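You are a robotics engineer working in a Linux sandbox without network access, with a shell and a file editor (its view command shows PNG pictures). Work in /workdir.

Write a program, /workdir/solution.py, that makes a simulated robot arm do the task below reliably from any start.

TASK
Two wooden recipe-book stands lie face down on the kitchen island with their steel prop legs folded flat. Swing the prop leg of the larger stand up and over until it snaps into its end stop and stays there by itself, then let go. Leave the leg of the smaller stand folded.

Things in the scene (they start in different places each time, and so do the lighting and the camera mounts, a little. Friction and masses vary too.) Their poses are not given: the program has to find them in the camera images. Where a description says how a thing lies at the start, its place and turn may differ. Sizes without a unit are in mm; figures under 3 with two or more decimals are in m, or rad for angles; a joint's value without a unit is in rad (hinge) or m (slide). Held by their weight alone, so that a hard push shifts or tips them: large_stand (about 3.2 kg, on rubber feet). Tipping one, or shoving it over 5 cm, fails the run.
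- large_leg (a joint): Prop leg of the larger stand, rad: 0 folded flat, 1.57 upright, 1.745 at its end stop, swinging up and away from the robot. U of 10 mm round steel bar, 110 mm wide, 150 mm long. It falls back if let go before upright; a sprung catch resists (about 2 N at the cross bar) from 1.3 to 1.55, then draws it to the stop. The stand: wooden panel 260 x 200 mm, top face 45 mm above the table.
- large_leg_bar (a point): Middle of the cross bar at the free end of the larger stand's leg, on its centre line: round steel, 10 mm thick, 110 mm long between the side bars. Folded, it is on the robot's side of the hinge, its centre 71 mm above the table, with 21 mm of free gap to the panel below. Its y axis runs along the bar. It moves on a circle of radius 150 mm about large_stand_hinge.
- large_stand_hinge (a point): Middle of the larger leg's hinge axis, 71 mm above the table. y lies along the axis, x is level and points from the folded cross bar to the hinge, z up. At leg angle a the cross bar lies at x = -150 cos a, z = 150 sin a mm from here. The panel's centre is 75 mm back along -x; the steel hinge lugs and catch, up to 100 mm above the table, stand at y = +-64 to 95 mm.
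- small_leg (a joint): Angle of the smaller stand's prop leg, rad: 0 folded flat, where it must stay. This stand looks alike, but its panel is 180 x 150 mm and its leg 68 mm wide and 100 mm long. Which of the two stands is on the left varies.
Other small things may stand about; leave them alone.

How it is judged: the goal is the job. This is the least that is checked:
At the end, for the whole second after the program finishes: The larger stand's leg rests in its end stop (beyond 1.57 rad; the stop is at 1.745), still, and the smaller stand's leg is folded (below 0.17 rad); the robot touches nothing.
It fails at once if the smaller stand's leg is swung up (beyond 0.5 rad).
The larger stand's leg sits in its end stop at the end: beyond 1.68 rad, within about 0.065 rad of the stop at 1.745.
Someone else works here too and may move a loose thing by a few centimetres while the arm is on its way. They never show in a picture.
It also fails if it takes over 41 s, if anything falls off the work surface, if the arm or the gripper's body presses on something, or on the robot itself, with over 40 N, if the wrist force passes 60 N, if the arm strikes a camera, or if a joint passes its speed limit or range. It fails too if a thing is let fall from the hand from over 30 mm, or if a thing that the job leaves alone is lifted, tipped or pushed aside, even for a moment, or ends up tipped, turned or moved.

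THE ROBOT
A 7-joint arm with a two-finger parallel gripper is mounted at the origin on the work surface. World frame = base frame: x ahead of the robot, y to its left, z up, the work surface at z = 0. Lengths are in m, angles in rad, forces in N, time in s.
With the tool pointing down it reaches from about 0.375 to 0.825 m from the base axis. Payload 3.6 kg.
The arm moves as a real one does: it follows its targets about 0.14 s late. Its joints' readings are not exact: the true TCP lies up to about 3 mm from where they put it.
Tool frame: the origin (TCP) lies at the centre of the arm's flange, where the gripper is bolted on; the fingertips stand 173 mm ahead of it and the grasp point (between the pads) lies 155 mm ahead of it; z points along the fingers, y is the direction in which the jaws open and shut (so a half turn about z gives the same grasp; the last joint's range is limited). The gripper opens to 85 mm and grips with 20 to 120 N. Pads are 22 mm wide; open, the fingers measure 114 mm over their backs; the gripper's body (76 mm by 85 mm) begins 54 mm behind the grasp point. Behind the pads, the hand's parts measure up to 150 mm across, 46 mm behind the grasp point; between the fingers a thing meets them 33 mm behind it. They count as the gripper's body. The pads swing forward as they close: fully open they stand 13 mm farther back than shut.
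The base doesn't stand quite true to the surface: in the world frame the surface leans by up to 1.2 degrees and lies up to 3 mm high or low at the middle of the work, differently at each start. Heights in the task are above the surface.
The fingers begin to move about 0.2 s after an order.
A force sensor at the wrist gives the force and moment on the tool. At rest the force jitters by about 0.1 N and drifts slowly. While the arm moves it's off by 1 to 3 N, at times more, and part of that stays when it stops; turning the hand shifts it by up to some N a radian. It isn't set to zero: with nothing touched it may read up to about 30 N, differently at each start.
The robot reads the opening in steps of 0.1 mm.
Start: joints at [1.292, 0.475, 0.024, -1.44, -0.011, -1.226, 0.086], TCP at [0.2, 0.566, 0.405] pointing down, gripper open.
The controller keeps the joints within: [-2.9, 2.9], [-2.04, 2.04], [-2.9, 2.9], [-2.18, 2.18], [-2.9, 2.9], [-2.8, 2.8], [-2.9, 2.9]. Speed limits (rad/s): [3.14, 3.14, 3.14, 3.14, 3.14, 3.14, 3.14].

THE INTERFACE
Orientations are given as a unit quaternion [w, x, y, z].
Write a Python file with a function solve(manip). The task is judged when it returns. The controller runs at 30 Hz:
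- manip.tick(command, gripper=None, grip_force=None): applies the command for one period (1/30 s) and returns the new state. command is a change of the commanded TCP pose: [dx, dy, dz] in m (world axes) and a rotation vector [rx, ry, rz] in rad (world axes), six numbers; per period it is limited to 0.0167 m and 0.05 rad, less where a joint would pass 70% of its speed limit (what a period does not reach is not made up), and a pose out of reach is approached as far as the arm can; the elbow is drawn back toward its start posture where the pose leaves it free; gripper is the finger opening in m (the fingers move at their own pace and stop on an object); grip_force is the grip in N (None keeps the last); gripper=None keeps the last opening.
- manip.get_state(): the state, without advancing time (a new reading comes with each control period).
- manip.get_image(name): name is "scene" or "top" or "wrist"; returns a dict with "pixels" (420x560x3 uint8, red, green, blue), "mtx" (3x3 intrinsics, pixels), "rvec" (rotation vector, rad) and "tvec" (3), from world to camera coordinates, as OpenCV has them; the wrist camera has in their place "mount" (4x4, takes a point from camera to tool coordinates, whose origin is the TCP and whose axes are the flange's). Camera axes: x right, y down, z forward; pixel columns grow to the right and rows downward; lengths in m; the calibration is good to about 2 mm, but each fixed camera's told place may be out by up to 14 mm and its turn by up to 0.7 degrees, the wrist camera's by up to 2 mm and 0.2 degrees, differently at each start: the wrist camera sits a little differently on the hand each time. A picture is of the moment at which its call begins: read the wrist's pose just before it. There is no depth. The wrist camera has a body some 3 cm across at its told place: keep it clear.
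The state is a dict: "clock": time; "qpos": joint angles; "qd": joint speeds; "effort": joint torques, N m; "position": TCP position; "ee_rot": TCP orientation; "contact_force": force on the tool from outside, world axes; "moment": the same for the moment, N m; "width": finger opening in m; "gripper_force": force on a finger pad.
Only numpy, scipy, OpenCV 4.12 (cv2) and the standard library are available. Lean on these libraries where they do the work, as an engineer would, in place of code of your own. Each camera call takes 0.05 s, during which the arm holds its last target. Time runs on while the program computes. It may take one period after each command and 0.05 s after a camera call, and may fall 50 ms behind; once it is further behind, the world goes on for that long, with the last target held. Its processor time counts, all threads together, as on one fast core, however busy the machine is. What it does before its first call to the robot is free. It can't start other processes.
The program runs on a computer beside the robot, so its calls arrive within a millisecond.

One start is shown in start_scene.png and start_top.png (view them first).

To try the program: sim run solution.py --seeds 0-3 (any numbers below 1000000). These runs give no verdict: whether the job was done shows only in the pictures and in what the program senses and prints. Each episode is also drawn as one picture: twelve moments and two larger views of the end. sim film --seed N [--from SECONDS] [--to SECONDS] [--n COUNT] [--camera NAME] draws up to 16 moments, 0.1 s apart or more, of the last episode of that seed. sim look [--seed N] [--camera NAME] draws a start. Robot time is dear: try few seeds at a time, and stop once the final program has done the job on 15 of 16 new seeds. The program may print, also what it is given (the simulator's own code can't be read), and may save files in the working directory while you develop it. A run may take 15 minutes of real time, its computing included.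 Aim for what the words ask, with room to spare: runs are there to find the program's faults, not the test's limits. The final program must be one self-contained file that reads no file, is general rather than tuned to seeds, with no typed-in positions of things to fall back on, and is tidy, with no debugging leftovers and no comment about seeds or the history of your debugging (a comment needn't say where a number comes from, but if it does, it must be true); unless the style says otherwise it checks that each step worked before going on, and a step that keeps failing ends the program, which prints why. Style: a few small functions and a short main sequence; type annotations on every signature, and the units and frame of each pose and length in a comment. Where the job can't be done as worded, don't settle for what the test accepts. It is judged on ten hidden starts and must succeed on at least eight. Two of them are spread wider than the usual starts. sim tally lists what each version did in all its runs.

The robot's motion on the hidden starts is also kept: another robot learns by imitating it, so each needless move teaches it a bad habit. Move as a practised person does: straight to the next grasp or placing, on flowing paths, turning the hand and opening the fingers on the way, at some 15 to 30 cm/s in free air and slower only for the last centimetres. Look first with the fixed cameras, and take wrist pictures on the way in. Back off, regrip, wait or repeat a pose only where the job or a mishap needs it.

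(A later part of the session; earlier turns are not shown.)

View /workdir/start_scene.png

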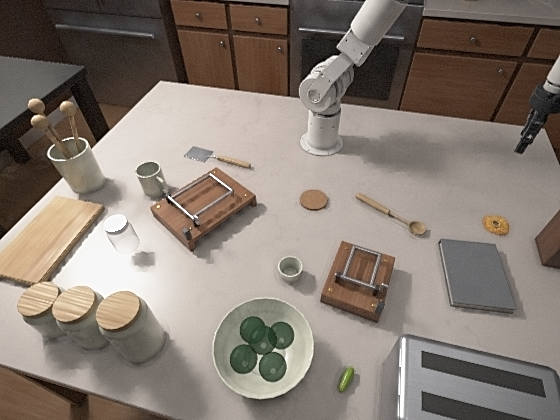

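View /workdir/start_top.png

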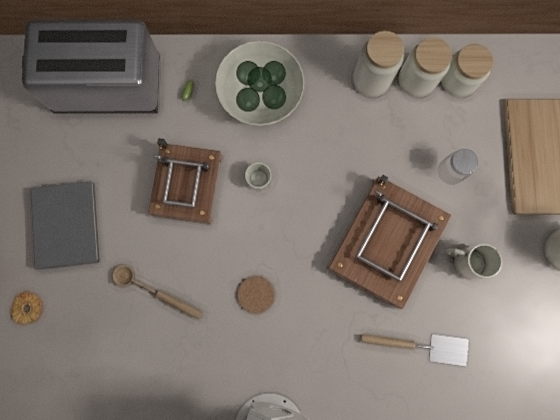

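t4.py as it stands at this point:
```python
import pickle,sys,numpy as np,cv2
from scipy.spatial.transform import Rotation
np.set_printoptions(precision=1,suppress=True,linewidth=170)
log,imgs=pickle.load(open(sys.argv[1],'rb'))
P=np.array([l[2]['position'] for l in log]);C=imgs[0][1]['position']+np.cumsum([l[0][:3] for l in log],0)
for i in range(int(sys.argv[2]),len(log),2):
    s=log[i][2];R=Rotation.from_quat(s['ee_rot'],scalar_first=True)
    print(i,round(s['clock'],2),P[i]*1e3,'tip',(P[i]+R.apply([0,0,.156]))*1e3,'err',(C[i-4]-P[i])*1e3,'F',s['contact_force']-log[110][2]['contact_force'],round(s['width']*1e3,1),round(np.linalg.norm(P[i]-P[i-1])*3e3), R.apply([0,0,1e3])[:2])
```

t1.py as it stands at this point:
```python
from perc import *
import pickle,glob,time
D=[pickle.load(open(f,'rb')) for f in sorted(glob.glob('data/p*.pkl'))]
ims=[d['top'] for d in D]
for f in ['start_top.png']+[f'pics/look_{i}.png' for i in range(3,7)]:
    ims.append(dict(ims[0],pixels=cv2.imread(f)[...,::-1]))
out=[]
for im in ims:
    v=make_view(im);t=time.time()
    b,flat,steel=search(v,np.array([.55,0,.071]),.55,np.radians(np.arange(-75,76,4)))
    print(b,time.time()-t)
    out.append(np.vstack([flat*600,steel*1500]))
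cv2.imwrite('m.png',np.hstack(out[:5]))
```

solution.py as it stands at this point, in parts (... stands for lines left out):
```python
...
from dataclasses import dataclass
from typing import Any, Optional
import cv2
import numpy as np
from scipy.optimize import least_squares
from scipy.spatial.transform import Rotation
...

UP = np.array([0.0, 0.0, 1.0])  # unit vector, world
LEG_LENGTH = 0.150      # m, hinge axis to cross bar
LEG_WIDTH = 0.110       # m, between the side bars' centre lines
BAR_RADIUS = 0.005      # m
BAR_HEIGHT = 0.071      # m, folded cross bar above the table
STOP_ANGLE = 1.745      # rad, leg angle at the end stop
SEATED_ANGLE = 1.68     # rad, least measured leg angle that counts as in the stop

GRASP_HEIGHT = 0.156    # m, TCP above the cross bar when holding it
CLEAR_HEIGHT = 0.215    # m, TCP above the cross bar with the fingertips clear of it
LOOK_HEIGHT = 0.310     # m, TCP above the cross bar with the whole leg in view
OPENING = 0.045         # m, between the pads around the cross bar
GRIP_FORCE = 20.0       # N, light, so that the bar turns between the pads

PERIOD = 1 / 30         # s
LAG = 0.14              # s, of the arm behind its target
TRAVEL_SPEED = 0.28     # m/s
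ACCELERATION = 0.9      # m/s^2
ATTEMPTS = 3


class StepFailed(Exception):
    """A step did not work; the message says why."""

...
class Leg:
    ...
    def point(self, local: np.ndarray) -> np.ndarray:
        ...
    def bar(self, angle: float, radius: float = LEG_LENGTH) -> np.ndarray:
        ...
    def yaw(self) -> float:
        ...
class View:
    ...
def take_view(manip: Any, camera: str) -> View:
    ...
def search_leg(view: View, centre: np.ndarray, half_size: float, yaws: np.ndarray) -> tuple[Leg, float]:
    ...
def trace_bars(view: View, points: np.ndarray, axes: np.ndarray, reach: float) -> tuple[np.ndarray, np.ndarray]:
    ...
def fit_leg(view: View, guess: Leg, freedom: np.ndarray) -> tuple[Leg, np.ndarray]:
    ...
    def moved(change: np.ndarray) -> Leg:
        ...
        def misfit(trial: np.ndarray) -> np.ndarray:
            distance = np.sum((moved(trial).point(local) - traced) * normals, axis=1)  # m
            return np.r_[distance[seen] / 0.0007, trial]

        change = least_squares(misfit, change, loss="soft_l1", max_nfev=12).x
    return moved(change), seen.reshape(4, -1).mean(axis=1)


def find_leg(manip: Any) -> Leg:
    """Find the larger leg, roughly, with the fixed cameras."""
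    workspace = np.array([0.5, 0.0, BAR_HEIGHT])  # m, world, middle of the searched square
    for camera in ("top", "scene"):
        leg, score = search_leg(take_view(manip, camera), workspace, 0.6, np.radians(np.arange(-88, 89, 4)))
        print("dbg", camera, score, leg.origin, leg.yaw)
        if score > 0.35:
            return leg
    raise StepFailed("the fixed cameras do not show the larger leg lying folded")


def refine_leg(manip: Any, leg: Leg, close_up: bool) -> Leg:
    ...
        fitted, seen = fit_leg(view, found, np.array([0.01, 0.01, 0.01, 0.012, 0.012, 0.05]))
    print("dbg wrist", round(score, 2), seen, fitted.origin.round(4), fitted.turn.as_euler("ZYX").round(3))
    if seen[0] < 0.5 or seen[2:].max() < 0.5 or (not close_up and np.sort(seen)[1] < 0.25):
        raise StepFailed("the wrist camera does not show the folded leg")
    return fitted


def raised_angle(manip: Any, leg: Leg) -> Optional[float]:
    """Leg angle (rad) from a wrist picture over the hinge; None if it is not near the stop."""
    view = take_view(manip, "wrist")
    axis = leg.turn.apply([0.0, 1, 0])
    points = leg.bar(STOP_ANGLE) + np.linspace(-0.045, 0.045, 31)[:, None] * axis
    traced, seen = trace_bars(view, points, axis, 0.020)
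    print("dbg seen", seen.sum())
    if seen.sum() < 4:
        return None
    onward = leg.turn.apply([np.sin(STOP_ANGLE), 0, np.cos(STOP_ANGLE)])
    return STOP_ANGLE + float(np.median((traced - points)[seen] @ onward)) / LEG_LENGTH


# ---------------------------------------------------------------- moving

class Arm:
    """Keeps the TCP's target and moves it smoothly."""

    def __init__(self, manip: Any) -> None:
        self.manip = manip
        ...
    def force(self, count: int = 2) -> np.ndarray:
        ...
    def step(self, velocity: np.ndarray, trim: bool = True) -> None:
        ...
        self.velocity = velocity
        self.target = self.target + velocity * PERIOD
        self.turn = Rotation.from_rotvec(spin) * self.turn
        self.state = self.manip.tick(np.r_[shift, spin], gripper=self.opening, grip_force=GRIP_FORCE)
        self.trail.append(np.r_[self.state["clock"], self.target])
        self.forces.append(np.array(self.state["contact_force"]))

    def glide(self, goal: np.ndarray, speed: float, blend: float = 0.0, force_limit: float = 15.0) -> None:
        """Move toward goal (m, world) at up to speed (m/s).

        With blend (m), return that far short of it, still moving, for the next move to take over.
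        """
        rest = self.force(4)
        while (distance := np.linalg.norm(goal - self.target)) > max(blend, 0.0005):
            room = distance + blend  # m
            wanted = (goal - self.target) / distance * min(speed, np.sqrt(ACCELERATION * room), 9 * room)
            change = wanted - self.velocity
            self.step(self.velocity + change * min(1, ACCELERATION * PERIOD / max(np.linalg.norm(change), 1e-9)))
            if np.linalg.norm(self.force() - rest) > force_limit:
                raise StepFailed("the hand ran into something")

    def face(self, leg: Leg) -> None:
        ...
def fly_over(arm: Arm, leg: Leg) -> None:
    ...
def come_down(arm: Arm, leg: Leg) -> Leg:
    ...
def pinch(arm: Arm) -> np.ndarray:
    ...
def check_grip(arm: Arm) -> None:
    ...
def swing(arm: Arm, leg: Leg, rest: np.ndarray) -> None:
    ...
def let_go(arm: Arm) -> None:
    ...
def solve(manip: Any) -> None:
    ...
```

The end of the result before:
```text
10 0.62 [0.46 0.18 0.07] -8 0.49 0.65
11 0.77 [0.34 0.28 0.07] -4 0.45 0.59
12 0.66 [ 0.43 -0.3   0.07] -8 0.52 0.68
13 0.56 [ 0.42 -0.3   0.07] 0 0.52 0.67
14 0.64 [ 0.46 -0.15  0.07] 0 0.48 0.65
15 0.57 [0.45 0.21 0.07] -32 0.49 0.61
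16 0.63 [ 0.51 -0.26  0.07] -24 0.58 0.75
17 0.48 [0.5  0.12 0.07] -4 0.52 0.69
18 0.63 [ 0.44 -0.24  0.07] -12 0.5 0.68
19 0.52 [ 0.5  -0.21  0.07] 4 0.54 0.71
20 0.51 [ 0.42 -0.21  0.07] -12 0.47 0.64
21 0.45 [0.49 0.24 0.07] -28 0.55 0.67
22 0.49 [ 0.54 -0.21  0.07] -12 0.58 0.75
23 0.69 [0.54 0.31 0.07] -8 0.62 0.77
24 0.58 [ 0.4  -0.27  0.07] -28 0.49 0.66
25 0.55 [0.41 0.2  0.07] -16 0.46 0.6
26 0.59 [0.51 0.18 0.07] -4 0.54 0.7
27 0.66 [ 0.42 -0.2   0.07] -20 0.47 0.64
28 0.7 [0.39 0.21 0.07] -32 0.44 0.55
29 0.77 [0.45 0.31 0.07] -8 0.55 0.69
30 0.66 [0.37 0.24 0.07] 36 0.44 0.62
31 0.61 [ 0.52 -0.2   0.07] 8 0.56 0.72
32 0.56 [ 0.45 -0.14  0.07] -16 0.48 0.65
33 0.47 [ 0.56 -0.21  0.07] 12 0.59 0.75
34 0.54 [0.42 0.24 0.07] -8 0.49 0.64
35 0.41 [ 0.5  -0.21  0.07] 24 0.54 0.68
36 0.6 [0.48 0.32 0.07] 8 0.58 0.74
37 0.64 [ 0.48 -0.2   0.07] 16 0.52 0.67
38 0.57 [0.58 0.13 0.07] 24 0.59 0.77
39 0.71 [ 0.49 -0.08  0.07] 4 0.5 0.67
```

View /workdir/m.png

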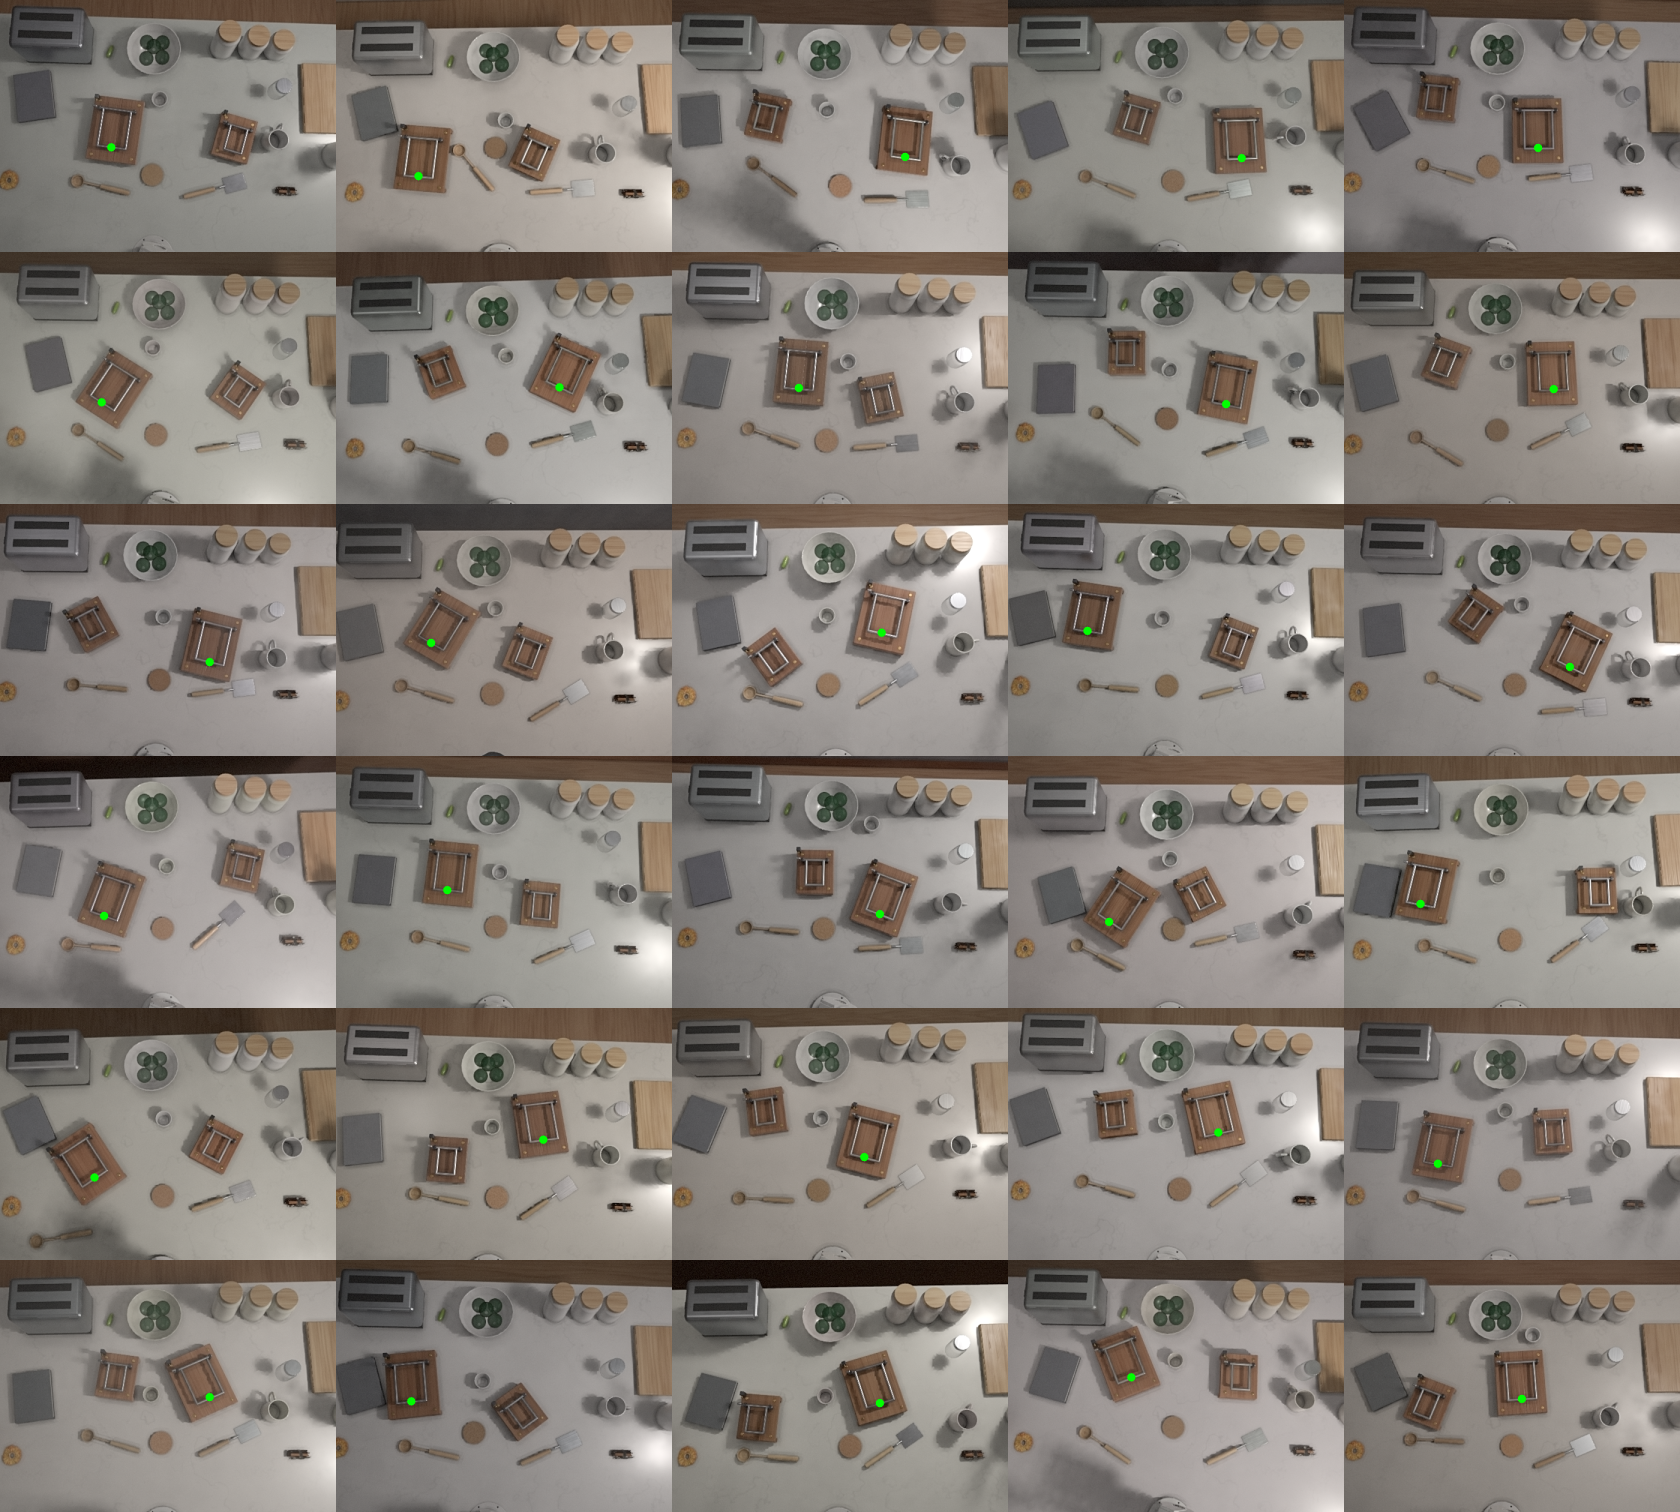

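```bash
cd /workdir; cat > edit.py <<'E'
s=open('solution.py').read()
a=s.index('def raised_angle'); b=s.index('# ---------------------------------------------------------------- moving')
s=s[:a]+'''def check_seated(manip: Any, leg: Leg) -> float:
    """Fail unless the wrist camera shows the cross bar at the stop. Returns the leg angle (rad)."""
    axis = leg.turn.apply([0.0, 1, 0])
    points = leg.bar(STOP_ANGLE) + np.linspace(-0.045, 0.045, 31)[:, None] * axis  # m, world
    traced, seen = trace_bars(take_view(manip, "wrist"), points, axis, 0.009)
    print("dbg seen", seen.sum())
    if seen.sum() >= 5:
        angle = float(np.median([leg.angle_of(point) for point in traced[seen]]))
        if angle > SEATED_ANGLE:
            return angle
    raise StepFailed("the wrist camera does not show the leg in its end stop")


'''+s[b:]
s=s.replace('''    @property
    def yaw''','''    def angle_of(self, point: np.ndarray) -> float:
        """Leg angle (rad) at which the cross bar is nearest to point (m, world)."""
        x, _, z = self.turn.inv().apply(point - self.origin)
        return float(np.arctan2(z, LEG_LENGTH - x))

    @property
    def yaw''')
s=s.replace('''def find_leg(manip: Any) -> Leg:
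    """Find the larger leg, roughly, with the fixed cameras."""''','''def find_leg(manip: Any) -> Optional[Leg]:
    """Find the larger leg, folded, with the fixed cameras; good to about 3 cm."""''')
s=s.replace('''    raise StepFailed("the fixed cameras do not show the larger leg lying folded")''','    return None')
s=s.replace("SEATED_ANGLE = 1.68     # rad, least measured leg angle that counts as in the stop","SEATED_ANGLE = 1.70     # rad, least measured leg angle that counts as in the stop\nCAUGHT_ANGLE = 1.60     # rad, beyond which the catch draws the leg on by itself")
s=s.replace("OPENING = 0.045 ","WIDE_OPENING = 0.085    # m, fingers out of the wrist camera's way\nOPENING = 0.045 ")
a=s.index('    def glide(')
s=s[:a]+'''    def steer(self, goal: np.ndarray, speed: float, blend: float = 0.0, trim: bool = True) -> None:
        """Move one period toward goal (m, world) at up to speed (m/s), braking for blend (m) beyond it."""
        distance = max(np.linalg.norm(goal - self.target), 1e-9)  # m
        room = distance + blend
        wanted = (goal - self.target) / distance * min(speed, np.sqrt(ACCELERATION * room), 9 * room)
        change = wanted - self.velocity
        self.step(self.velocity + change * min(1, ACCELERATION * PERIOD / max(np.linalg.norm(change), 1e-9)), trim)

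    def glide(self, goal: np.ndarray, speed: float, blend: float = 0.0, force_limit: float = 15.0) -> None:
        """Move to goal (m, world) at up to speed (m/s); fail on a force over force_limit (N).

        With blend (m), return that far short of it, still moving, for the next move to take over.
        """
        rest = self.force(4)
        while np.linalg.norm(goal - self.target) > max(blend, 0.001):
            self.steer(goal, speed, blend)
            if np.linalg.norm(self.force() - rest) > force_limit:
                raise StepFailed("the hand ran into something")

    def face(self, leg: Leg, joint_limit: float = np.inf) -> None:
        """Start turning the hand, pointing down, so that the jaws close across the bar.

        Takes the shorter way that leaves the last joint within joint_limit (rad) over the bar.
        """
        heading = self.turn.as_euler("ZYX")[0]  # rad, of the tool's x axis about world z
        sweep = np.arctan2(leg.origin[1], leg.origin[0]) - np.arctan2(self.target[1], self.target[0])
        last_joint = self.state["qpos"][6] + sweep  # rad, on arrival if the hand kept its heading
        nearest = (leg.yaw - heading) % np.pi - np.pi / 2
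        turns = [turn for turn in (nearest, nearest - np.pi, nearest + np.pi) if abs(last_joint - turn) < joint_limit]
        self.wanted_turn = Rotation.from_euler("ZX", [heading + min(turns, key=abs, default=nearest), np.pi])

    @property
    def holds_bar(self) -> bool:
        """Whether the pads are about one bar's thickness apart."""
        return abs(self.state["width"] - 2 * BAR_RADIUS) < 0.005


# ---------------------------------------------------------------- the job

def fly_over(arm: Arm, leg: Leg, blend: float) -> None:
    """Travel to within blend (m) of where the wrist camera sees the whole leg, curving around the base."""
    arm.face(leg, joint_limit=2.55)
    arm.opening = WIDE_OPENING
    goal = leg.point(np.array([0.03, 0, 0])) + LOOK_HEIGHT * UP  # m, world
    for point in np.linspace(arm.target, goal, 12)[1:-1]:
        point[:2] *= max(1, INNER_REACH / np.linalg.norm(point[:2]))
        arm.glide(point, TRAVEL_SPEED, blend=0.12)
    arm.glide(goal, TRAVEL_SPEED, blend)


def come_down(arm: Arm, leg: Leg) -> Leg:
    """Bring the fingers astride the cross bar, looking on the way. Returns the refined pose."""
    leg = refine_leg(arm.manip, leg, close_up=False)
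    arm.opening = OPENING
    for _ in range(ATTEMPTS):
        arm.face(leg)
        arm.glide(leg.origin + CLEAR_HEIGHT * UP, 0.20, blend=0.012)
        before, leg = leg, refine_leg(arm.manip, leg, close_up=True)
        if np.linalg.norm(leg.origin - before.origin) < 0.010:
            arm.face(leg)
            arm.glide(leg.origin + GRASP_HEIGHT * UP, 0.12, blend=0.004, force_limit=8.0)
            return leg
    raise StepFailed("the stand does not keep still")


def pinch(arm: Arm, leg: Leg) -> np.ndarray:
    """Close on the cross bar. Returns the force reading (N, world) from just before touching it."""
    arm.opening = 0.0
    rest = arm.force(4)
    for _ in range(40):
        free = arm.state["width"] > CLEAR_OPENING
        if free:
            rest = arm.force(4)
        arm.steer(leg.origin + GRASP_HEIGHT * UP, 0.12, trim=free)
        if arm.state["gripper_force"] > GRIP_FORCE / 2:
            break
    if not arm.holds_bar:
        raise StepFailed(f"the fingers missed the cross bar (opening {arm.state['width'] * 1000:.0f} mm)")
    return rest


def swing(arm: Arm, leg: Leg, rest: np.ndarray) -> None:
    """Carry the cross bar around the hinge into the end stop, yielding to forces off the arc.

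    rest is the force reading (N, world) with nothing touched.
    """
    target_offset = arm.target - leg.origin              # m, world, cross bar to TCP target
    measured_offset = arm.state["position"] - leg.origin  # m, world, cross bar to measured TCP
    sideways = leg.turn.apply([0.0, 1, 0])
    ordered = [0.0] * (round(LAG / PERIOD) + 1)  # rad, leg angles ordered within the arm's lag
    give = np.zeros(2)                           # m, off the arc: outward and sideways
    speed = 0.0                                  # m/s, along the arc
    while True:
        angle = leg.angle_of(arm.state["position"] - measured_offset)
        outward, onward = leg.turn.apply([[-np.cos(angle), 0, np.sin(angle)], [np.sin(angle), 0, np.cos(angle)]])
        force = arm.force() - rest
        to_go = (STOP_ANGLE + 0.004 - angle - (ordered[-1] - ordered[0])) * LEG_LENGTH  # m
        stalled = np.linalg.norm(force) > 18.0 or ordered[0] - angle > 0.15
        print("dbg sw", round(angle, 3), round(ordered[-1], 3), give.round(4), (np.array([outward, onward, sideways]) @ force).round(1))
        if not arm.holds_bar:
            raise StepFailed(f"the cross bar slipped out at {angle:.2f} rad")
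        if to_go <= 0 or (angle > SEATED_ANGLE and force @ onward < -5.0) or (angle > CAUGHT_ANGLE and stalled):
            return
        if stalled:
            raise StepFailed(f"the leg jams at {angle:.2f} rad")
        off_arc = np.array([force @ outward, force @ sideways])  # N
        give += 0.0018 * (off_arc - np.clip(off_arc, -2.0, 2.0)) * PERIOD
        speed = min(speed + 0.5 * PERIOD, SWING_SPEED, np.sqrt(0.02 ** 2 + 0.5 * to_go))
        ordered = ordered[1:] + [ordered[-1] + speed * PERIOD / LEG_LENGTH]
        goal = leg.bar(ordered[-1], LEG_LENGTH + give[0]) + give[1] * sideways + target_offset
        arm.step((goal - arm.target) / PERIOD, trim=False)


def lay_back(arm: Arm, leg: Leg) -> None:
    """Carry a half-raised leg back down, so that it does not fall when let go."""
    for angle in np.arange(leg.angle_of(arm.state["position"] - GRASP_HEIGHT * UP), 0.03, -0.02):
        arm.step((leg.bar(angle) + GRASP_HEIGHT * UP - arm.target) / PERIOD, trim=False)


def let_go(arm: Arm) -> None:
    """Open the fingers and lift them clear of the bar."""
    arm.opening = OPENING
    for _ in range(30):
        arm.step(np.zeros(3), trim=False)
        if arm.state["width"] > CLEAR_OPENING:
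            arm.glide(arm.target + (CLEAR_HEIGHT - GRASP_HEIGHT) * UP, 0.20, force_limit=np.inf)
            return
    raise StepFailed("the fingers do not open")


def raise_leg(arm: Arm, leg: Leg) -> float:
    """From above the folded leg: grasp, swing, let go. Returns the leg angle (rad) seen afterwards."""
    try:
        leg = come_down(arm, leg)
        swing(arm, leg, pinch(arm, leg))
    except StepFailed:
        if arm.holds_bar:
            lay_back(arm, leg)
        raise
    finally:
        let_go(arm)
    return check_seated(arm.manip, leg)


def solve(manip: Any) -> None:
    """Raise the larger stand's leg into its end stop."""
    arm = Arm(manip)
    leg = None
    for attempt in range(ATTEMPTS):
        try:
            leg = find_leg(manip) or leg
            if leg is None:
                raise StepFailed("the fixed cameras do not show the larger leg lying folded")
            fly_over(arm, leg, blend=0.025 if attempt == 0 else 0.0)
            print(f"Done: the leg stands by itself at {raise_leg(arm, leg):.2f} rad.")
            return
        except StepFailed as reason:
            print(f"Attempt {attempt + 1} failed: {reason}.")
    print("Giving up.")
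'''
s=s.replace("GRIP_FORCE = 20.0 ","CLEAR_OPENING = 0.022   # m, from which the pads no longer touch the cross bar\nGRIP_FORCE = 20.0 ")
s=s.replace("ACCELERATION = 0.9 ","SWING_SPEED = 0.17      # m/s, of the cross bar\nINNER_REACH = 0.40      # m, least distance of the travel path from the base axis\nACCELERATION = 0.9 ")
open('solution.py','w').write(s)
E
python3 edit.py; cat solution.py rec.py > dev.py; sim run dev.py --seeds 37-38 > out.txt; awk '!/dbg sw/ || (++n%3==0)' out.txt
cat > t7.py <<'E'
from solution import *
import pickle,glob,time
class M:
    def get_state(s):return None
    def get_image(s,n):return s.d[n]
m=M()
for f in glob.glob('data/p*.pkl'):
  m.d=pickle.load(open(f,'rb'))
  for n in ('top','scene'):
    v=take_view(m,n);Y=np.radians(np.arange(-88,89,4));t=time.time()
    l,sc=search_leg(v,np.array([.5,0,.071]),.6,Y);t=time.time()-t
    u=cv2.perspectiveTransform(l.point(np.array([[[-.04,-.09,0],[-.04,.09,0],[.19,.09,0],[.19,-.09,0]]])[0])[None],v.projection)
    cv2.fillPoly(v.warmth,u.astype(np.int32),0.2)
    l2,s2=search_leg(v,np.array([.5,0,.071]),.6,Y)
    print(n,round(sc,2),l.origin.round(3),round(l.yaw,2),'next',round(s2,2),l2.origin.round(2),round(t,3))
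E
python3 t7.py
```

```text
seed 37: ran (8.93 s)
  peaks (forces smoothed over 0.04 s; joint_speed as a share of its limit): {'wrist_N': 6.73, 'joint_speed': 0.48}
  printed:
    dbg top 0.7271145582199097 [ 0.47890537 -0.1706728   0.071     ] 0.2792526803190927
    dbg wrist 0.7 [1.     0.6875 0.875  1.    ] [ 0.4692 -0.1689  0.0741] [ 0.284  0.002 -0.016]
    dbg wrist 0.7 [1.     0.6875 0.75   1.    ] [ 0.4687 -0.1695  0.0734] [ 0.285  0.003 -0.016]
    dbg sw -0.001 0.011 [0. 0.] [-0.   4.9  1. ]
    dbg sw 0.001 0.056 [0. 0.] [0.2 2.9 1.5]
    dbg sw 0.029 0.133 [0. 0.] [-3.3 -1.9 -1.1]
    dbg sw 0.1 0.241 [-0.0005  0.    ] [-5.7 -2.8 -0.6]
    dbg sw 0.196 0.355 [-0.001  0.   ] [-3.3 -2.   0.3]
    dbg sw 0.302 0.468 [-0.0012  0.    ] [-2.2 -2.8  0.2]
    dbg sw 0.411 0.581 [-0.0012  0.    ] [-1.4 -2.1  0.2]
    dbg sw 0.522 0.695 [-0.0012  0.    ] [-1.9 -1.9  0.4]
    dbg sw 0.632 0.808 [-0.0012  0.    ] [ 1.4 -1.8 -0.4]
    dbg sw 0.741 0.921 [-0.001  0.   ] [ 6.  -2.7  1.3]
    dbg sw 0.858 1.035 [-0.0003  0.    ] [ 4.3 -2.6  3. ]
    dbg sw 0.979 1.148 [-0.0001  0.0001] [ 2.  -2.5  2.5]
    dbg sw 1.092 1.261 [-0.0001  0.0002] [ 4.  -2.1  2.3]
    dbg sw 1.204 1.375 [0.0005 0.0003] [ 6.3 -2.7  2.4]
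    dbg sw 1.317 1.484 [0.0011 0.0003] [ 4.3 -2.7  1.4]
    dbg sw 1.423 1.577 [0.0017 0.0003] [ 5.2 -3.9  0.8]
    dbg sw 1.521 1.654 [0.0022 0.0003] [ 3.8 -2.5  0.4]
    dbg sw 1.603 1.713 [0.0024 0.0003] [ 1.5 -1.3 -0.6]
    dbg sw 1.671 1.755 [0.0024 0.0003] [-0.2 -1.3 -0.8]
    dbg seen 22
    Done: the leg stands by itself at 1.75 rad.
    /workdir/data/r92518_968795.pkl
seed 38: ran (8.07 s)
  peaks (forces smoothed over 0.04 s; joint_speed as a share of its limit): {'wrist_N': 20.22, 'joint_speed': 0.55}
  printed:
    dbg top 0.5913617610931396 [0.54848409 0.16749475 0.071     ] 0.41887902047863906
    dbg wrist 0.73 [1.     0.6875 0.8125 1.    ] [0.5407 0.1575 0.0728] [ 0.405  0.004 -0.016]
    dbg wrist 0.76 [1.   1.   0.75 1.  ] [0.5404 0.1569 0.0725] [ 0.406  0.004 -0.017]
    dbg sw 0.0 0.0 [0. 0.] [0.9 1.4 0.3]
    dbg sw 0.0 0.022 [0. 0.] [ 2.2  3.1 -0.5]
    dbg sw 0.001 0.078 [0. 0.] [-0.1  1.2 -1.5]
    dbg sw 0.039 0.167 [-0.0002 -0.    ] [-4.6 -2.  -2.2]
    dbg sw 0.121 0.279 [-0.0005 -0.    ] [-2.5 -2.7 -1.3]
    dbg sw 0.224 0.393 [-0.0006 -0.    ] [-1.  -2.2  0.5]
    dbg sw 0.333 0.506 [-0.0006 -0.    ] [-0.6 -1.8 -0.5]
    dbg sw 0.442 0.619 [-0.0006 -0.    ] [ 3.3 -1.8 -0.6]
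    dbg sw 0.552 0.733 [ 0. -0.] [ 9.8 -2.7 -0.2]
    dbg sw 0.665 0.846 [ 0.0017 -0.    ] [12.7 -3.4 -0.1]
    dbg sw 0.796 0.959 [ 0.0033 -0.    ] [ 6.2 -2.5 -1. ]
    dbg sw 0.916 1.073 [ 0.0037 -0.    ] [-1.5 -1.7 -0.6]
    dbg sw 1.028 1.186 [ 0.0037 -0.    ] [ 0.4 -1.9 -1.2]
    dbg sw 1.14 1.299 [ 0.0037 -0.    ] [ 4.5 -2.4 -0.7]
    dbg sw 1.255 1.413 [ 0.0045 -0.    ] [ 5.5 -3.4 -0. ]
    dbg sw 1.365 1.515 [ 0.005 -0.   ] [ 7.  -3.1 -0.8]
    dbg sw 1.469 1.601 [ 0.006 -0.   ] [ 6.2 -2.5 -0.7]
    dbg sw 1.559 1.67 [ 0.0066 -0.    ] [ 4.5 -1.7 -1.1]
    dbg sw 1.633 1.721 [ 0.0069 -0.    ] [ 2.4 -0.5 -0.9]
    dbg sw 1.69 1.756 [ 0.0069 -0.    ] [-0.1  0.3 -0.9]
    dbg seen 22
    Done: the leg stands by itself at 1.75 rad.
    /workdir/data/r14460_53857.pkl
seed 37 drawn, picture: /workdir/pics/film_7_37.png
seed 38 drawn, picture: /workdir/pics/film_7_38.png
2 run
top 0.75 [0.487 0.304 0.071] -0.21 next 0.24 [ 0.49 -0.17  0.07] 0.053
scene 0.61 [0.465 0.304 0.071] -0.14 next 0.16 [ 0.47 -0.2   0.07] 0.053
top 0.72 [ 0.355 -0.287  0.071] -0.21 next 0.24 [0.34 0.29 0.07] 0.054
scene 0.39 [ 0.376 -0.305  0.071] -0.21 next 0.21 [0.46 0.21 0.07] 0.052
```

```bash
cd /workdir; sed -i 's/log\[110\]/log[60]/' t4.py; python3 t4.py data/r14460_53857.pkl 50;  python3 t4.py data/r92518_968795.pkl 180
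```

View /workdir/pics/film_7_38.png

```text
50 1.75 [477.  280.  387.2] tip [477.3 281.2 231.2] err [ 0.7 -0.4 -3.3] F [-0.2  0.8  0.1] 85.0 28 [2. 8.]
52 1.82 [490.1 266.8 386.4] tip [490.4 268.1 230.4] err [ 0.8 -0.4 -3.3] F [-1.1  1.4  0.4] 85.0 28 [2. 8.]
54 1.88 [503.1 253.6 385.5] tip [503.5 254.8 229.5] err [ 0.7 -0.5 -3.3] F [-1.   1.1  0.2] 85.0 28 [2. 8.]
56 1.95 [516.2 240.3 384.7] tip [516.5 241.6 228.7] err [ 0.7 -0.5 -3.3] F [-0.8  0.8 -0.5] 85.0 28 [2. 8.]
58 2.02 [529.2 227.1 383.9] tip [529.5 228.4 227.9] err [ 0.8 -0.6 -3.2] F [-1.4  1.5 -0.4] 85.0 28 [2.  7.9]
60 2.13 [549.7 206.  382.5] tip [550.5 207.3 226.5] err [-6.9  7.5 -2.6] F [0. 0. 0.] 85.0 61 [5.1 8.3]
62 2.2 [557.  197.9 382. ] tip [557.8 199.2 226. ] err [-2.8  3.9 -2.7] F [-0.2  1.   0.2] 85.0 14 [4.8 8. ]
64 2.27 [563.3 191.5 379.9] tip [563.9 192.9 223.9] err [ 0.6 -0.  -1.9] F [-0.2  2.3 -0.6] 85.0 14 [3.7 8.6]
66 2.33 [569.1 183.5 375.9] tip [569.5 184.8 219.9] err [ 1.9 -1.1 -1.6] F [-0.6  2.4 -0.4] 81.5 17 [2.8 8.3]
68 2.4 [573.8 175.2 370.8] tip [574.6 176.4 214.8] err [ 1.3 -0.5 -2.5] F [-0.4 -0.5  0.8] 72.8 15 [4.7 7.9]
70 2.47 [575.2 169.8 363.5] tip [576.3 171.2 207.5] err [ 0.9 -1.  -3. ] F [ 1.2  0.6 -0. ] 63.5 15 [6.9 8.9]
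72 2.53 [573.1 166.  353.6] tip [574.1 167.4 197.6] err [ 1.1 -1.1 -2.7] F [ 0.5  0.2 -1. ] 53.6 17 [6.1 8.7]
74 2.6 [569.  163.6 342.7] tip [569.9 165.1 186.8] err [ 0.1 -0.6 -3.1] F [ 0.1  1.1 -0.6] 45.4 18 [5.7 9.1]
76 2.67 [564.  161.3 331.4] tip [564.8 162.7 175.4] err [-0.8  0.5 -3.5] F [-0.8  0.2  0.7] 45.0 19 [5.5 8.9]
78 2.73 [558.4 159.7 320. ] tip [559.2 161.1 164. ] err [-1.2  0.8 -3.8] F [-0.1  0.9  0.1] 45.0 19 [5.2 8.9]
80 2.85 [549.4 157.8 303.8] tip [549.4 158.9 147.8] err [1.8 1.4 1. ] F [-1.5  0.6 -1.1] 45.0 12 [-0.4  7.2]
82 2.92 [547.  157.4 297.2] tip [547.2 158.6 141.2] err [-0.9  1.  -2.2] F [-0.4  1.3  0.3] 45.0 11 [1.9 7.6]
84 2.98 [545.  157.3 289.3] tip [545.4 158.5 133.3] err [-1.2  0.8 -2.9] F [-0.9  1.  -0.2] 45.0 12 [2.1 7.6]
86 3.05 [543.7 157.3 280.9] tip [544.  158.5 124.9] err [-0.5  0.7 -3. ] F [-0.2  0.6 -0.7] 45.0 13 [1.8 7.4]
88 3.12 [542.7 157.4 272.7] tip [542.9 158.5 116.7] err [-0.2  0.6 -2.8] F [-0.6  1.5 -1.1] 45.0 12 [1.5 7.2]
90 3.18 [541.9 157.4 264.5] tip [542.2 158.5 108.5] err [ 0.   0.5 -2.7] F [ 0.1  1.  -0.4] 45.0 12 [1.5 7. ]
92 3.25 [541.4 157.3 256.5] tip [541.6 158.4 100.5] err [ 0.1  0.5 -2.6] F [-0.7  1.  -0.2] 45.0 12 [1.5 6.9]
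94 3.32 [540.9 157.1 248.6] tip [541.1 158.2  92.6] err [ 0.2  0.6 -2.5] F [ 0.4 -0.  -0.6] 45.0 12 [1.6 6.7]
96 3.38 [540.5 157.  240.9] tip [540.7 158.   84.9] err [ 0.3  0.6 -2.7] F [ 0.7  1.1 -0. ] 45.0 11 [1.5 6.4]
98 3.45 [540.  156.8 234.6] tip [540.2 157.7  78.6] err [ 0.4  0.7 -3.7] F [-0.2  0.5 -1.5] 45.0 9 [0.9 6. ]
100 3.52 [539.8 156.7 231. ] tip [540.  157.6  75. ] err [ 0.4  0.7 -4.3] F [-0.1  0.8 -1.1] 45.0 4 [0.8 5.8]
102 3.58 [539.9 156.8 229.6] tip [540.1 157.7  73.6] err [ 0.4  0.6 -3.5] F [-0.2  0.7 -0.6] 41.4 2 [1.4 6. ]
104 3.65 [539.9 157.1 229.1] tip [540.2 158.1  73.1] err [ 0.5  0.3 -3. ] F [-0.3  1.  -0.6] 31.7 1 [1.8 6.5]
106 3.72 [539.9 157.4 228.8] tip [540.3 158.4  72.8] err [ 0.5  0.1 -2.9] F [-0.2  0.9 -0.5] 21.7 0 [2.  6.8]
108 3.78 [539.9 157.6 228.6] tip [540.2 158.6  72.6] err [ 0.6 -0.1 -2.9] F [-0.3  1.  -0.5] 11.7 0 [2. 7.]
110 3.85 [539.8 157.5 228.5] tip [540.  158.6  72.5] err [ 0.8 -0.1 -2.9] F [-2.3  0.   2.5] 8.9 0 [1.3 6.8]
112 3.92 [539.8 157.5 228.5] tip [540.  158.6  72.5] err [ 0.8 -0.1 -2.9] F [-2.1 -0.5  2.5] 8.9 0 [1.3 6.8]
114 3.98 [539.8 157.6 228.6] tip [539.9 158.6  72.6] err [ 0.8 -0.1 -2.3] F [ 0.4 -0.4  2.1] 8.9 0 [1.  6.7]
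116 4.05 [539.7 157.5 229.4] tip [539.8 158.6  73.4] err [ 0.9 -0.  -0.4] F [ 5.1  0.4 -2.5] 8.9 2 [0.7 6.9]
118 4.12 [540.  157.7 234.4] tip [539.8 158.7  78.4] err [ 0.8 -0.1 -0.4] F [ 4.5  0.6 -3. ] 8.9 9 [-0.7  6.4]
120 4.18 [540.5 158.1 242. ] tip [540.2 159.   86. ] err [ 0.7 -0.1 -0.8] F [ 2.8  0.5 -4. ] 8.9 12 [-2.3  6. ]
122 4.25 [541.7 158.7 251.5] tip [541.2 159.6  95.5] err [ 0.9 -0.  -1. ] F [ 0.7  0.4 -3.4] 8.9 15 [-3.5  5.8]
124 4.32 [543.6 159.7 261.7] tip [542.8 160.5 105.7] err [ 1.3  0.2 -0.3] F [-0.2  2.  -2.4] 8.9 16 [-5.5  5.2]
126 4.38 [546.3 161.  272.2] tip [545.1 161.7 116.2] err [1.6 0.3 0. ] F [ 0.2  0.7 -2.4] 8.9 16 [-7.4  4.5]
128 4.45 [549.5 162.6 282.4] tip [548.1 163.2 126.4] err [1.9 0.5 0.4] F [-1.5 -1.  -1.5] 8.9 16 [-9.  4.]
130 4.52 [553.4 164.4 292.4] tip [551.8 165.  136.4] err [2.3 0.7 0.6] F [-4.4 -1.4 -0. ] 8.9 16 [-10.8   3.4]
132 4.58 [558.  166.5 302. ] tip [556. 167. 146.] err [2.7 0.9 0.8] F [-8.5 -2.5  2. ] 8.9 16 [-12.7   2.7]
134 4.65 [563.2 168.9 311.4] tip [560.9 169.2 155.4] err [3.2 1.1 0.9] F [-11.1  -3.6   4.2] 8.9 17 [-14.6   2. ]
136 4.72 [569.  171.5 321. ] tip [566.7 171.8 165. ] err [3.5 1.3 0.4] F [-11.2  -3.6   4.6] 8.9 18 [-14.7   2. ]
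138 4.78 [575.7 174.7 331.6] tip [574.1 175.2 175.6] err [ 3.2  1.1 -1.3] F [-6.8 -2.6  2.7] 8.9 20 [-10.1   3.7]
140 4.85 [583.3 178.2 342. ] tip [582.7 179.1 186. ] err [ 2.4  0.6 -3. ] F [-2.8 -0.6  0. ] 8.9 20 [-3.9  5.9]
142 4.92 [591.2 181.8 350.3] tip [590.9 182.8 194.3] err [ 2.   0.4 -3.1] F [-0.4 -0.3 -3.2] 8.9 18 [-1.7  6.7]
144 4.98 [599.5 185.5 357.4] tip [599.2 186.5 201.4] err [ 2.   0.4 -3. ] F [-0.4 -0.6 -1.7] 8.9 17 [-1.7  6.6]
146 5.05 [608.3 189.4 363.6] tip [608.  190.3 207.6] err [ 2.2  0.6 -3.3] F [-3.4 -0.5  0.4] 8.9 17 [-2.3  6.2]
148 5.12 [617.7 193.5 369.3] tip [617.3 194.4 213.3] err [ 2.4  0.6 -3.8] F [-4.2 -1.6  3.1] 8.9 18 [-2.4  6. ]
150 5.18 [627.5 197.8 374.3] tip [627.3 198.7 218.3] err [ 2.5  0.6 -4.5] F [-6.3 -1.3  4.6] 8.9 18 [-1.6  6. ]
152 5.25 [637.7 202.3 378. ] tip [637.6 203.2 222. ] err [ 2.4  0.6 -4.7] F [-3.3  0.   2.5] 8.9 17 [-0.8  6.3]
154 5.32 [647.8 206.6 381.2] tip [647.6 207.5 225.2] err [ 2.6  0.8 -4.8] F [-4.  -1.5  6.1] 8.9 17 [-1.2  5.8]
156 5.38 [657.8 210.9 383.5] tip [657.7 211.8 227.5] err [ 2.9  0.9 -4.8] F [-3.7 -1.2  6.4] 8.9 16 [-0.6  6. ]
158 5.45 [667.  214.9 384.9] tip [667.  215.9 228.9] err [ 3.   0.9 -5.1] F [-1.6 -0.8  4.6] 8.9 15 [-0.   6.2]
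160 5.52 [675.4 218.5 385.6] tip [675.5 219.5 229.6] err [ 3.   0.9 -4.9] F [-1.7 -0.6  3.8] 8.9 13 [0.2 6.3]
162 5.58 [682.8 221.7 385.7] tip [682.9 222.7 229.7] err [ 3.   0.9 -4.7] F [-0.5 -0.5  2.2] 8.9 12 [0.2 6.4]
164 5.65 [689.2 224.4 385.5] tip [689.2 225.4 229.5] err [ 3.   0.9 -4.6] F [0.1 0.6 0.9] 8.9 10 [0.1 6.5]
166 5.72 [694.4 226.6 384.8] tip [694.3 227.6 228.8] err [ 3.   1.  -4.4] F [ 0.2  0.3 -0.2] 8.9 8 [-0.3  6.4]
168 5.78 [698.6 228.4 384.1] tip [698.6 229.4 228.1] err [ 2.9  0.9 -4.3] F [ 0.   0.7 -1.5] 8.9 7 [-0.1  6.5]
170 5.85 [701.1 229.4 383.7] tip [700.6 230.2 227.7] err [ 3.4  1.2 -4.5] F [-11.   -2.9   7.8] 8.9 2 [-3.4  5.1]
172 5.92 [702.  229.8 383.6] tip [700.9 230.3 227.6] err [ 4.3  1.6 -4.8] F [-16.3  -4.5  11.7] 8.9 1 [-7.   3.5]
174 5.98 [702.5 230.  383.6] tip [701.4 230.5 227.6] err [ 3.8  1.4 -4.8] F [-15.1  -3.9  10.7] 8.9 1 [-7.4  3.2]
176 6.05 [704.  230.8 383.5] tip [703.9 231.8 227.5] err [ 2.3  0.6 -4.7] F [-1.   1.4 -0.9] 17.3 3 [-0.7  6.4]
178 6.12 [704.9 231.7 382.6] tip [705.3 233.1 226.6] err [ 1.4 -0.3 -3.7] F [-0.9  0.8 -0.9] 27.1 1 [2.7 8.8]
180 6.18 [705.3 231.7 382.4] tip [705.8 233.1 226.4] err [ 1.  -0.3 -3.6] F [-0.4  0.8 -1. ] 37.1 1 [3.1 8.7]
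182 6.25 [705.7 231.6 384.2] tip [706.  232.9 228.2] err [ 0.7 -0.2 -4.4] F [-0.8  0.8 -0.9] 44.7 4 [2.3 8.1]
184 6.32 [706.1 231.5 388.1] tip [706.1 232.6 232.1] err [ 0.4 -0.2 -3.5] F [-0.2  0.9 -1.6] 45.0 7 [-0.2  7. ]
186 6.38 [706.7 231.5 394.7] tip [706.2 232.4 238.7] err [-0.1 -0.3 -1.2] F [ 0.3  0.9 -1.2] 45.0 11 [-3.   5.9]
188 6.45 [707.1 231.4 403.9] tip [706.6 232.3 247.9] err [-0.5 -0.3  1.5] F [-0.3  1.  -0.6] 45.0 15 [-3.4  5.7]
190 6.52 [707.3 231.3 413.8] tip [706.8 232.3 257.8] err [-0.6 -0.3  2.3] F [-0.3  0.3  0.1] 45.0 14 [-2.8  5.9]
192 6.58 [707.2 231.2 422.3] tip [706.8 232.2 266.3] err [-0.6 -0.3  2.6] F [-0.7  0.8 -0.6] 45.0 12 [-2.3  6. ]
194 6.65 [706.9 231.1 429.3] tip [706.6 232.  273.3] err [-0.4 -0.2  2.4] F [-0.7  1.   0.3] 45.0 10 [-1.6  6.2]
196 6.72 [706.5 230.9 434.2] tip [706.4 231.9 278.2] err [-0.2 -0.1  1.2] F [-0.8  0.8 -0.8] 45.0 7 [-0.7  6.4]
180 6.18 [ 576.  -136.3  375.7] tip [ 575.9 -135.2  219.7] err [ 1.6  1.2 -2.5] F [-2.1 -0.1  4.2] 9.0 17 [-1.1  7.2]
182 6.25 [ 586.2 -133.5  378.4] tip [ 585.9 -132.4  222.4] err [ 2.   1.5 -2.5] F [-3.7 -0.8  4.7] 9.0 16 [-1.8  6.8]
184 6.32 [ 596.2 -130.6  380. ] tip [ 596.  -129.5  224. ] err [ 2.3  1.6 -2.5] F [-1.7 -0.4  4.4] 9.0 16 [-1.3  6.7]
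186 6.38 [ 605.4 -127.8  381. ] tip [ 605.3 -126.8  225. ] err [ 2.2  1.6 -2.6] F [-0.9 -0.7  4. ] 9.0 14 [-0.7  6.7]
188 6.45 [ 613.8 -125.4  381.5] tip [ 613.8 -124.4  225.5] err [ 2.1  1.6 -2.8] F [ 0.6 -0.9  2.3] 9.0 13 [-0.1  6.6]
190 6.52 [ 621.  -123.3  381.1] tip [ 621.  -122.2  225.1] err [ 2.1  1.6 -2.6] F [ 1.  -1.3 -0.2] 9.0 11 [-0.1  6.7]
192 6.58 [ 627.5 -121.4  380.4] tip [ 627.5 -120.4  224.4] err [ 1.7  1.5 -2.3] F [ 0.7 -1.2 -0.9] 9.0 10 [0.3 6.7]
194 6.65 [ 633.1 -119.7  379.8] tip [ 633.5 -118.6  223.8] err [ 0.9  1.2 -2.4] F [ 2.5 -1.6  0.7] 9.0 9 [2.2 6.5]
196 6.72 [ 637.7 -118.1  379. ] tip [ 638.5 -117.2  223. ] err [ 0.1  0.7 -2.3] F [ 2.4 -2.2  1.2] 9.0 6 [5.6 6.3]
198 6.78 [ 639.1 -117.7  378.8] tip [ 639.1 -117.   222.8] err [ 1.   1.  -2.6] F [ 1.6 -1.9  2.9] 9.0 1 [0.4 4.5]
200 6.85 [ 639.7 -117.3  378.8] tip [ 639.4 -116.9  222.8] err [ 0.4  0.5 -2.5] F [-3.  -2.6  5.3] 9.0 1 [-2.   2.2]
202 6.92 [ 640.5 -115.2  378. ] tip [ 640.3 -113.9  222. ] err [-0.3 -1.5 -1.8] F [1.4 0.6 0. ] 17.4 5 [-1.1  8.7]
204 6.98 [ 641.3 -112.7  377.6] tip [ 641.2 -111.1  221.6] err [-1.1 -4.  -1.4] F [ 1.5  0.3 -0.1] 27.3 3 [-0.5 10.3]
206 7.05 [ 641.8 -111.8  377.8] tip [ 641.8 -110.2  221.8] err [-1.7 -5.  -1.6] F [ 1.5 -0.  -0.1] 37.3 1 [0.1 9.7]
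208 7.12 [ 642.5 -112.1  379.2] tip [ 642.5 -110.7  223.2] err [-2.3 -4.8 -1.9] F [ 1.4  0.4 -0.3] 44.7 3 [0.4 9.2]
210 7.18 [ 642.6 -113.5  382.8] tip [ 642.1 -112.1  226.8] err [-2.5 -3.8 -0.4] F [ 2.   0.6 -0.9] 45.0 7 [-3.   9.3]
212 7.25 [ 642.3 -116.1  391.5] tip [ 641.8 -114.7  235.5] err [-2.3 -1.7 -0.1] F [ 0.8  0.7 -0.3] 45.0 16 [-3.5  9. ]
214 7.32 [ 641.9 -118.9  402.6] tip [ 641.7 -117.8  246.6] err [-2.   0.7  1. ] F [ 0.5 -0.4  1.4] 45.0 17 [-1.7  7.4]
216 7.38 [ 641.9 -118.8  412.8] tip [ 641.8 -117.6  256.8] err [-2.1  0.4  1.7] F [1.4 1.3 1.6] 45.0 15 [-0.5  8. ]
218 7.45 [ 641.7 -118.7  421.4] tip [ 641.8 -117.5  265.4] err [-2.1  0.4  1.9] F [1.4 0.3 0.8] 45.0 12 [0.1 7.8]
220 7.52 [ 641.5 -118.2  428. ] tip [ 641.6 -117.   272. ] err [-1.9  0.3  1.7] F [1.6 0.1 0.4] 45.0 9 [0.8 7.7]
222 7.58 [ 641.2 -117.6  432.3] tip [ 641.4 -116.4  276.3] err [-1.7  0.   0.9] F [0.6 0.  1. ] 45.0 6 [1.1 7.6]
```

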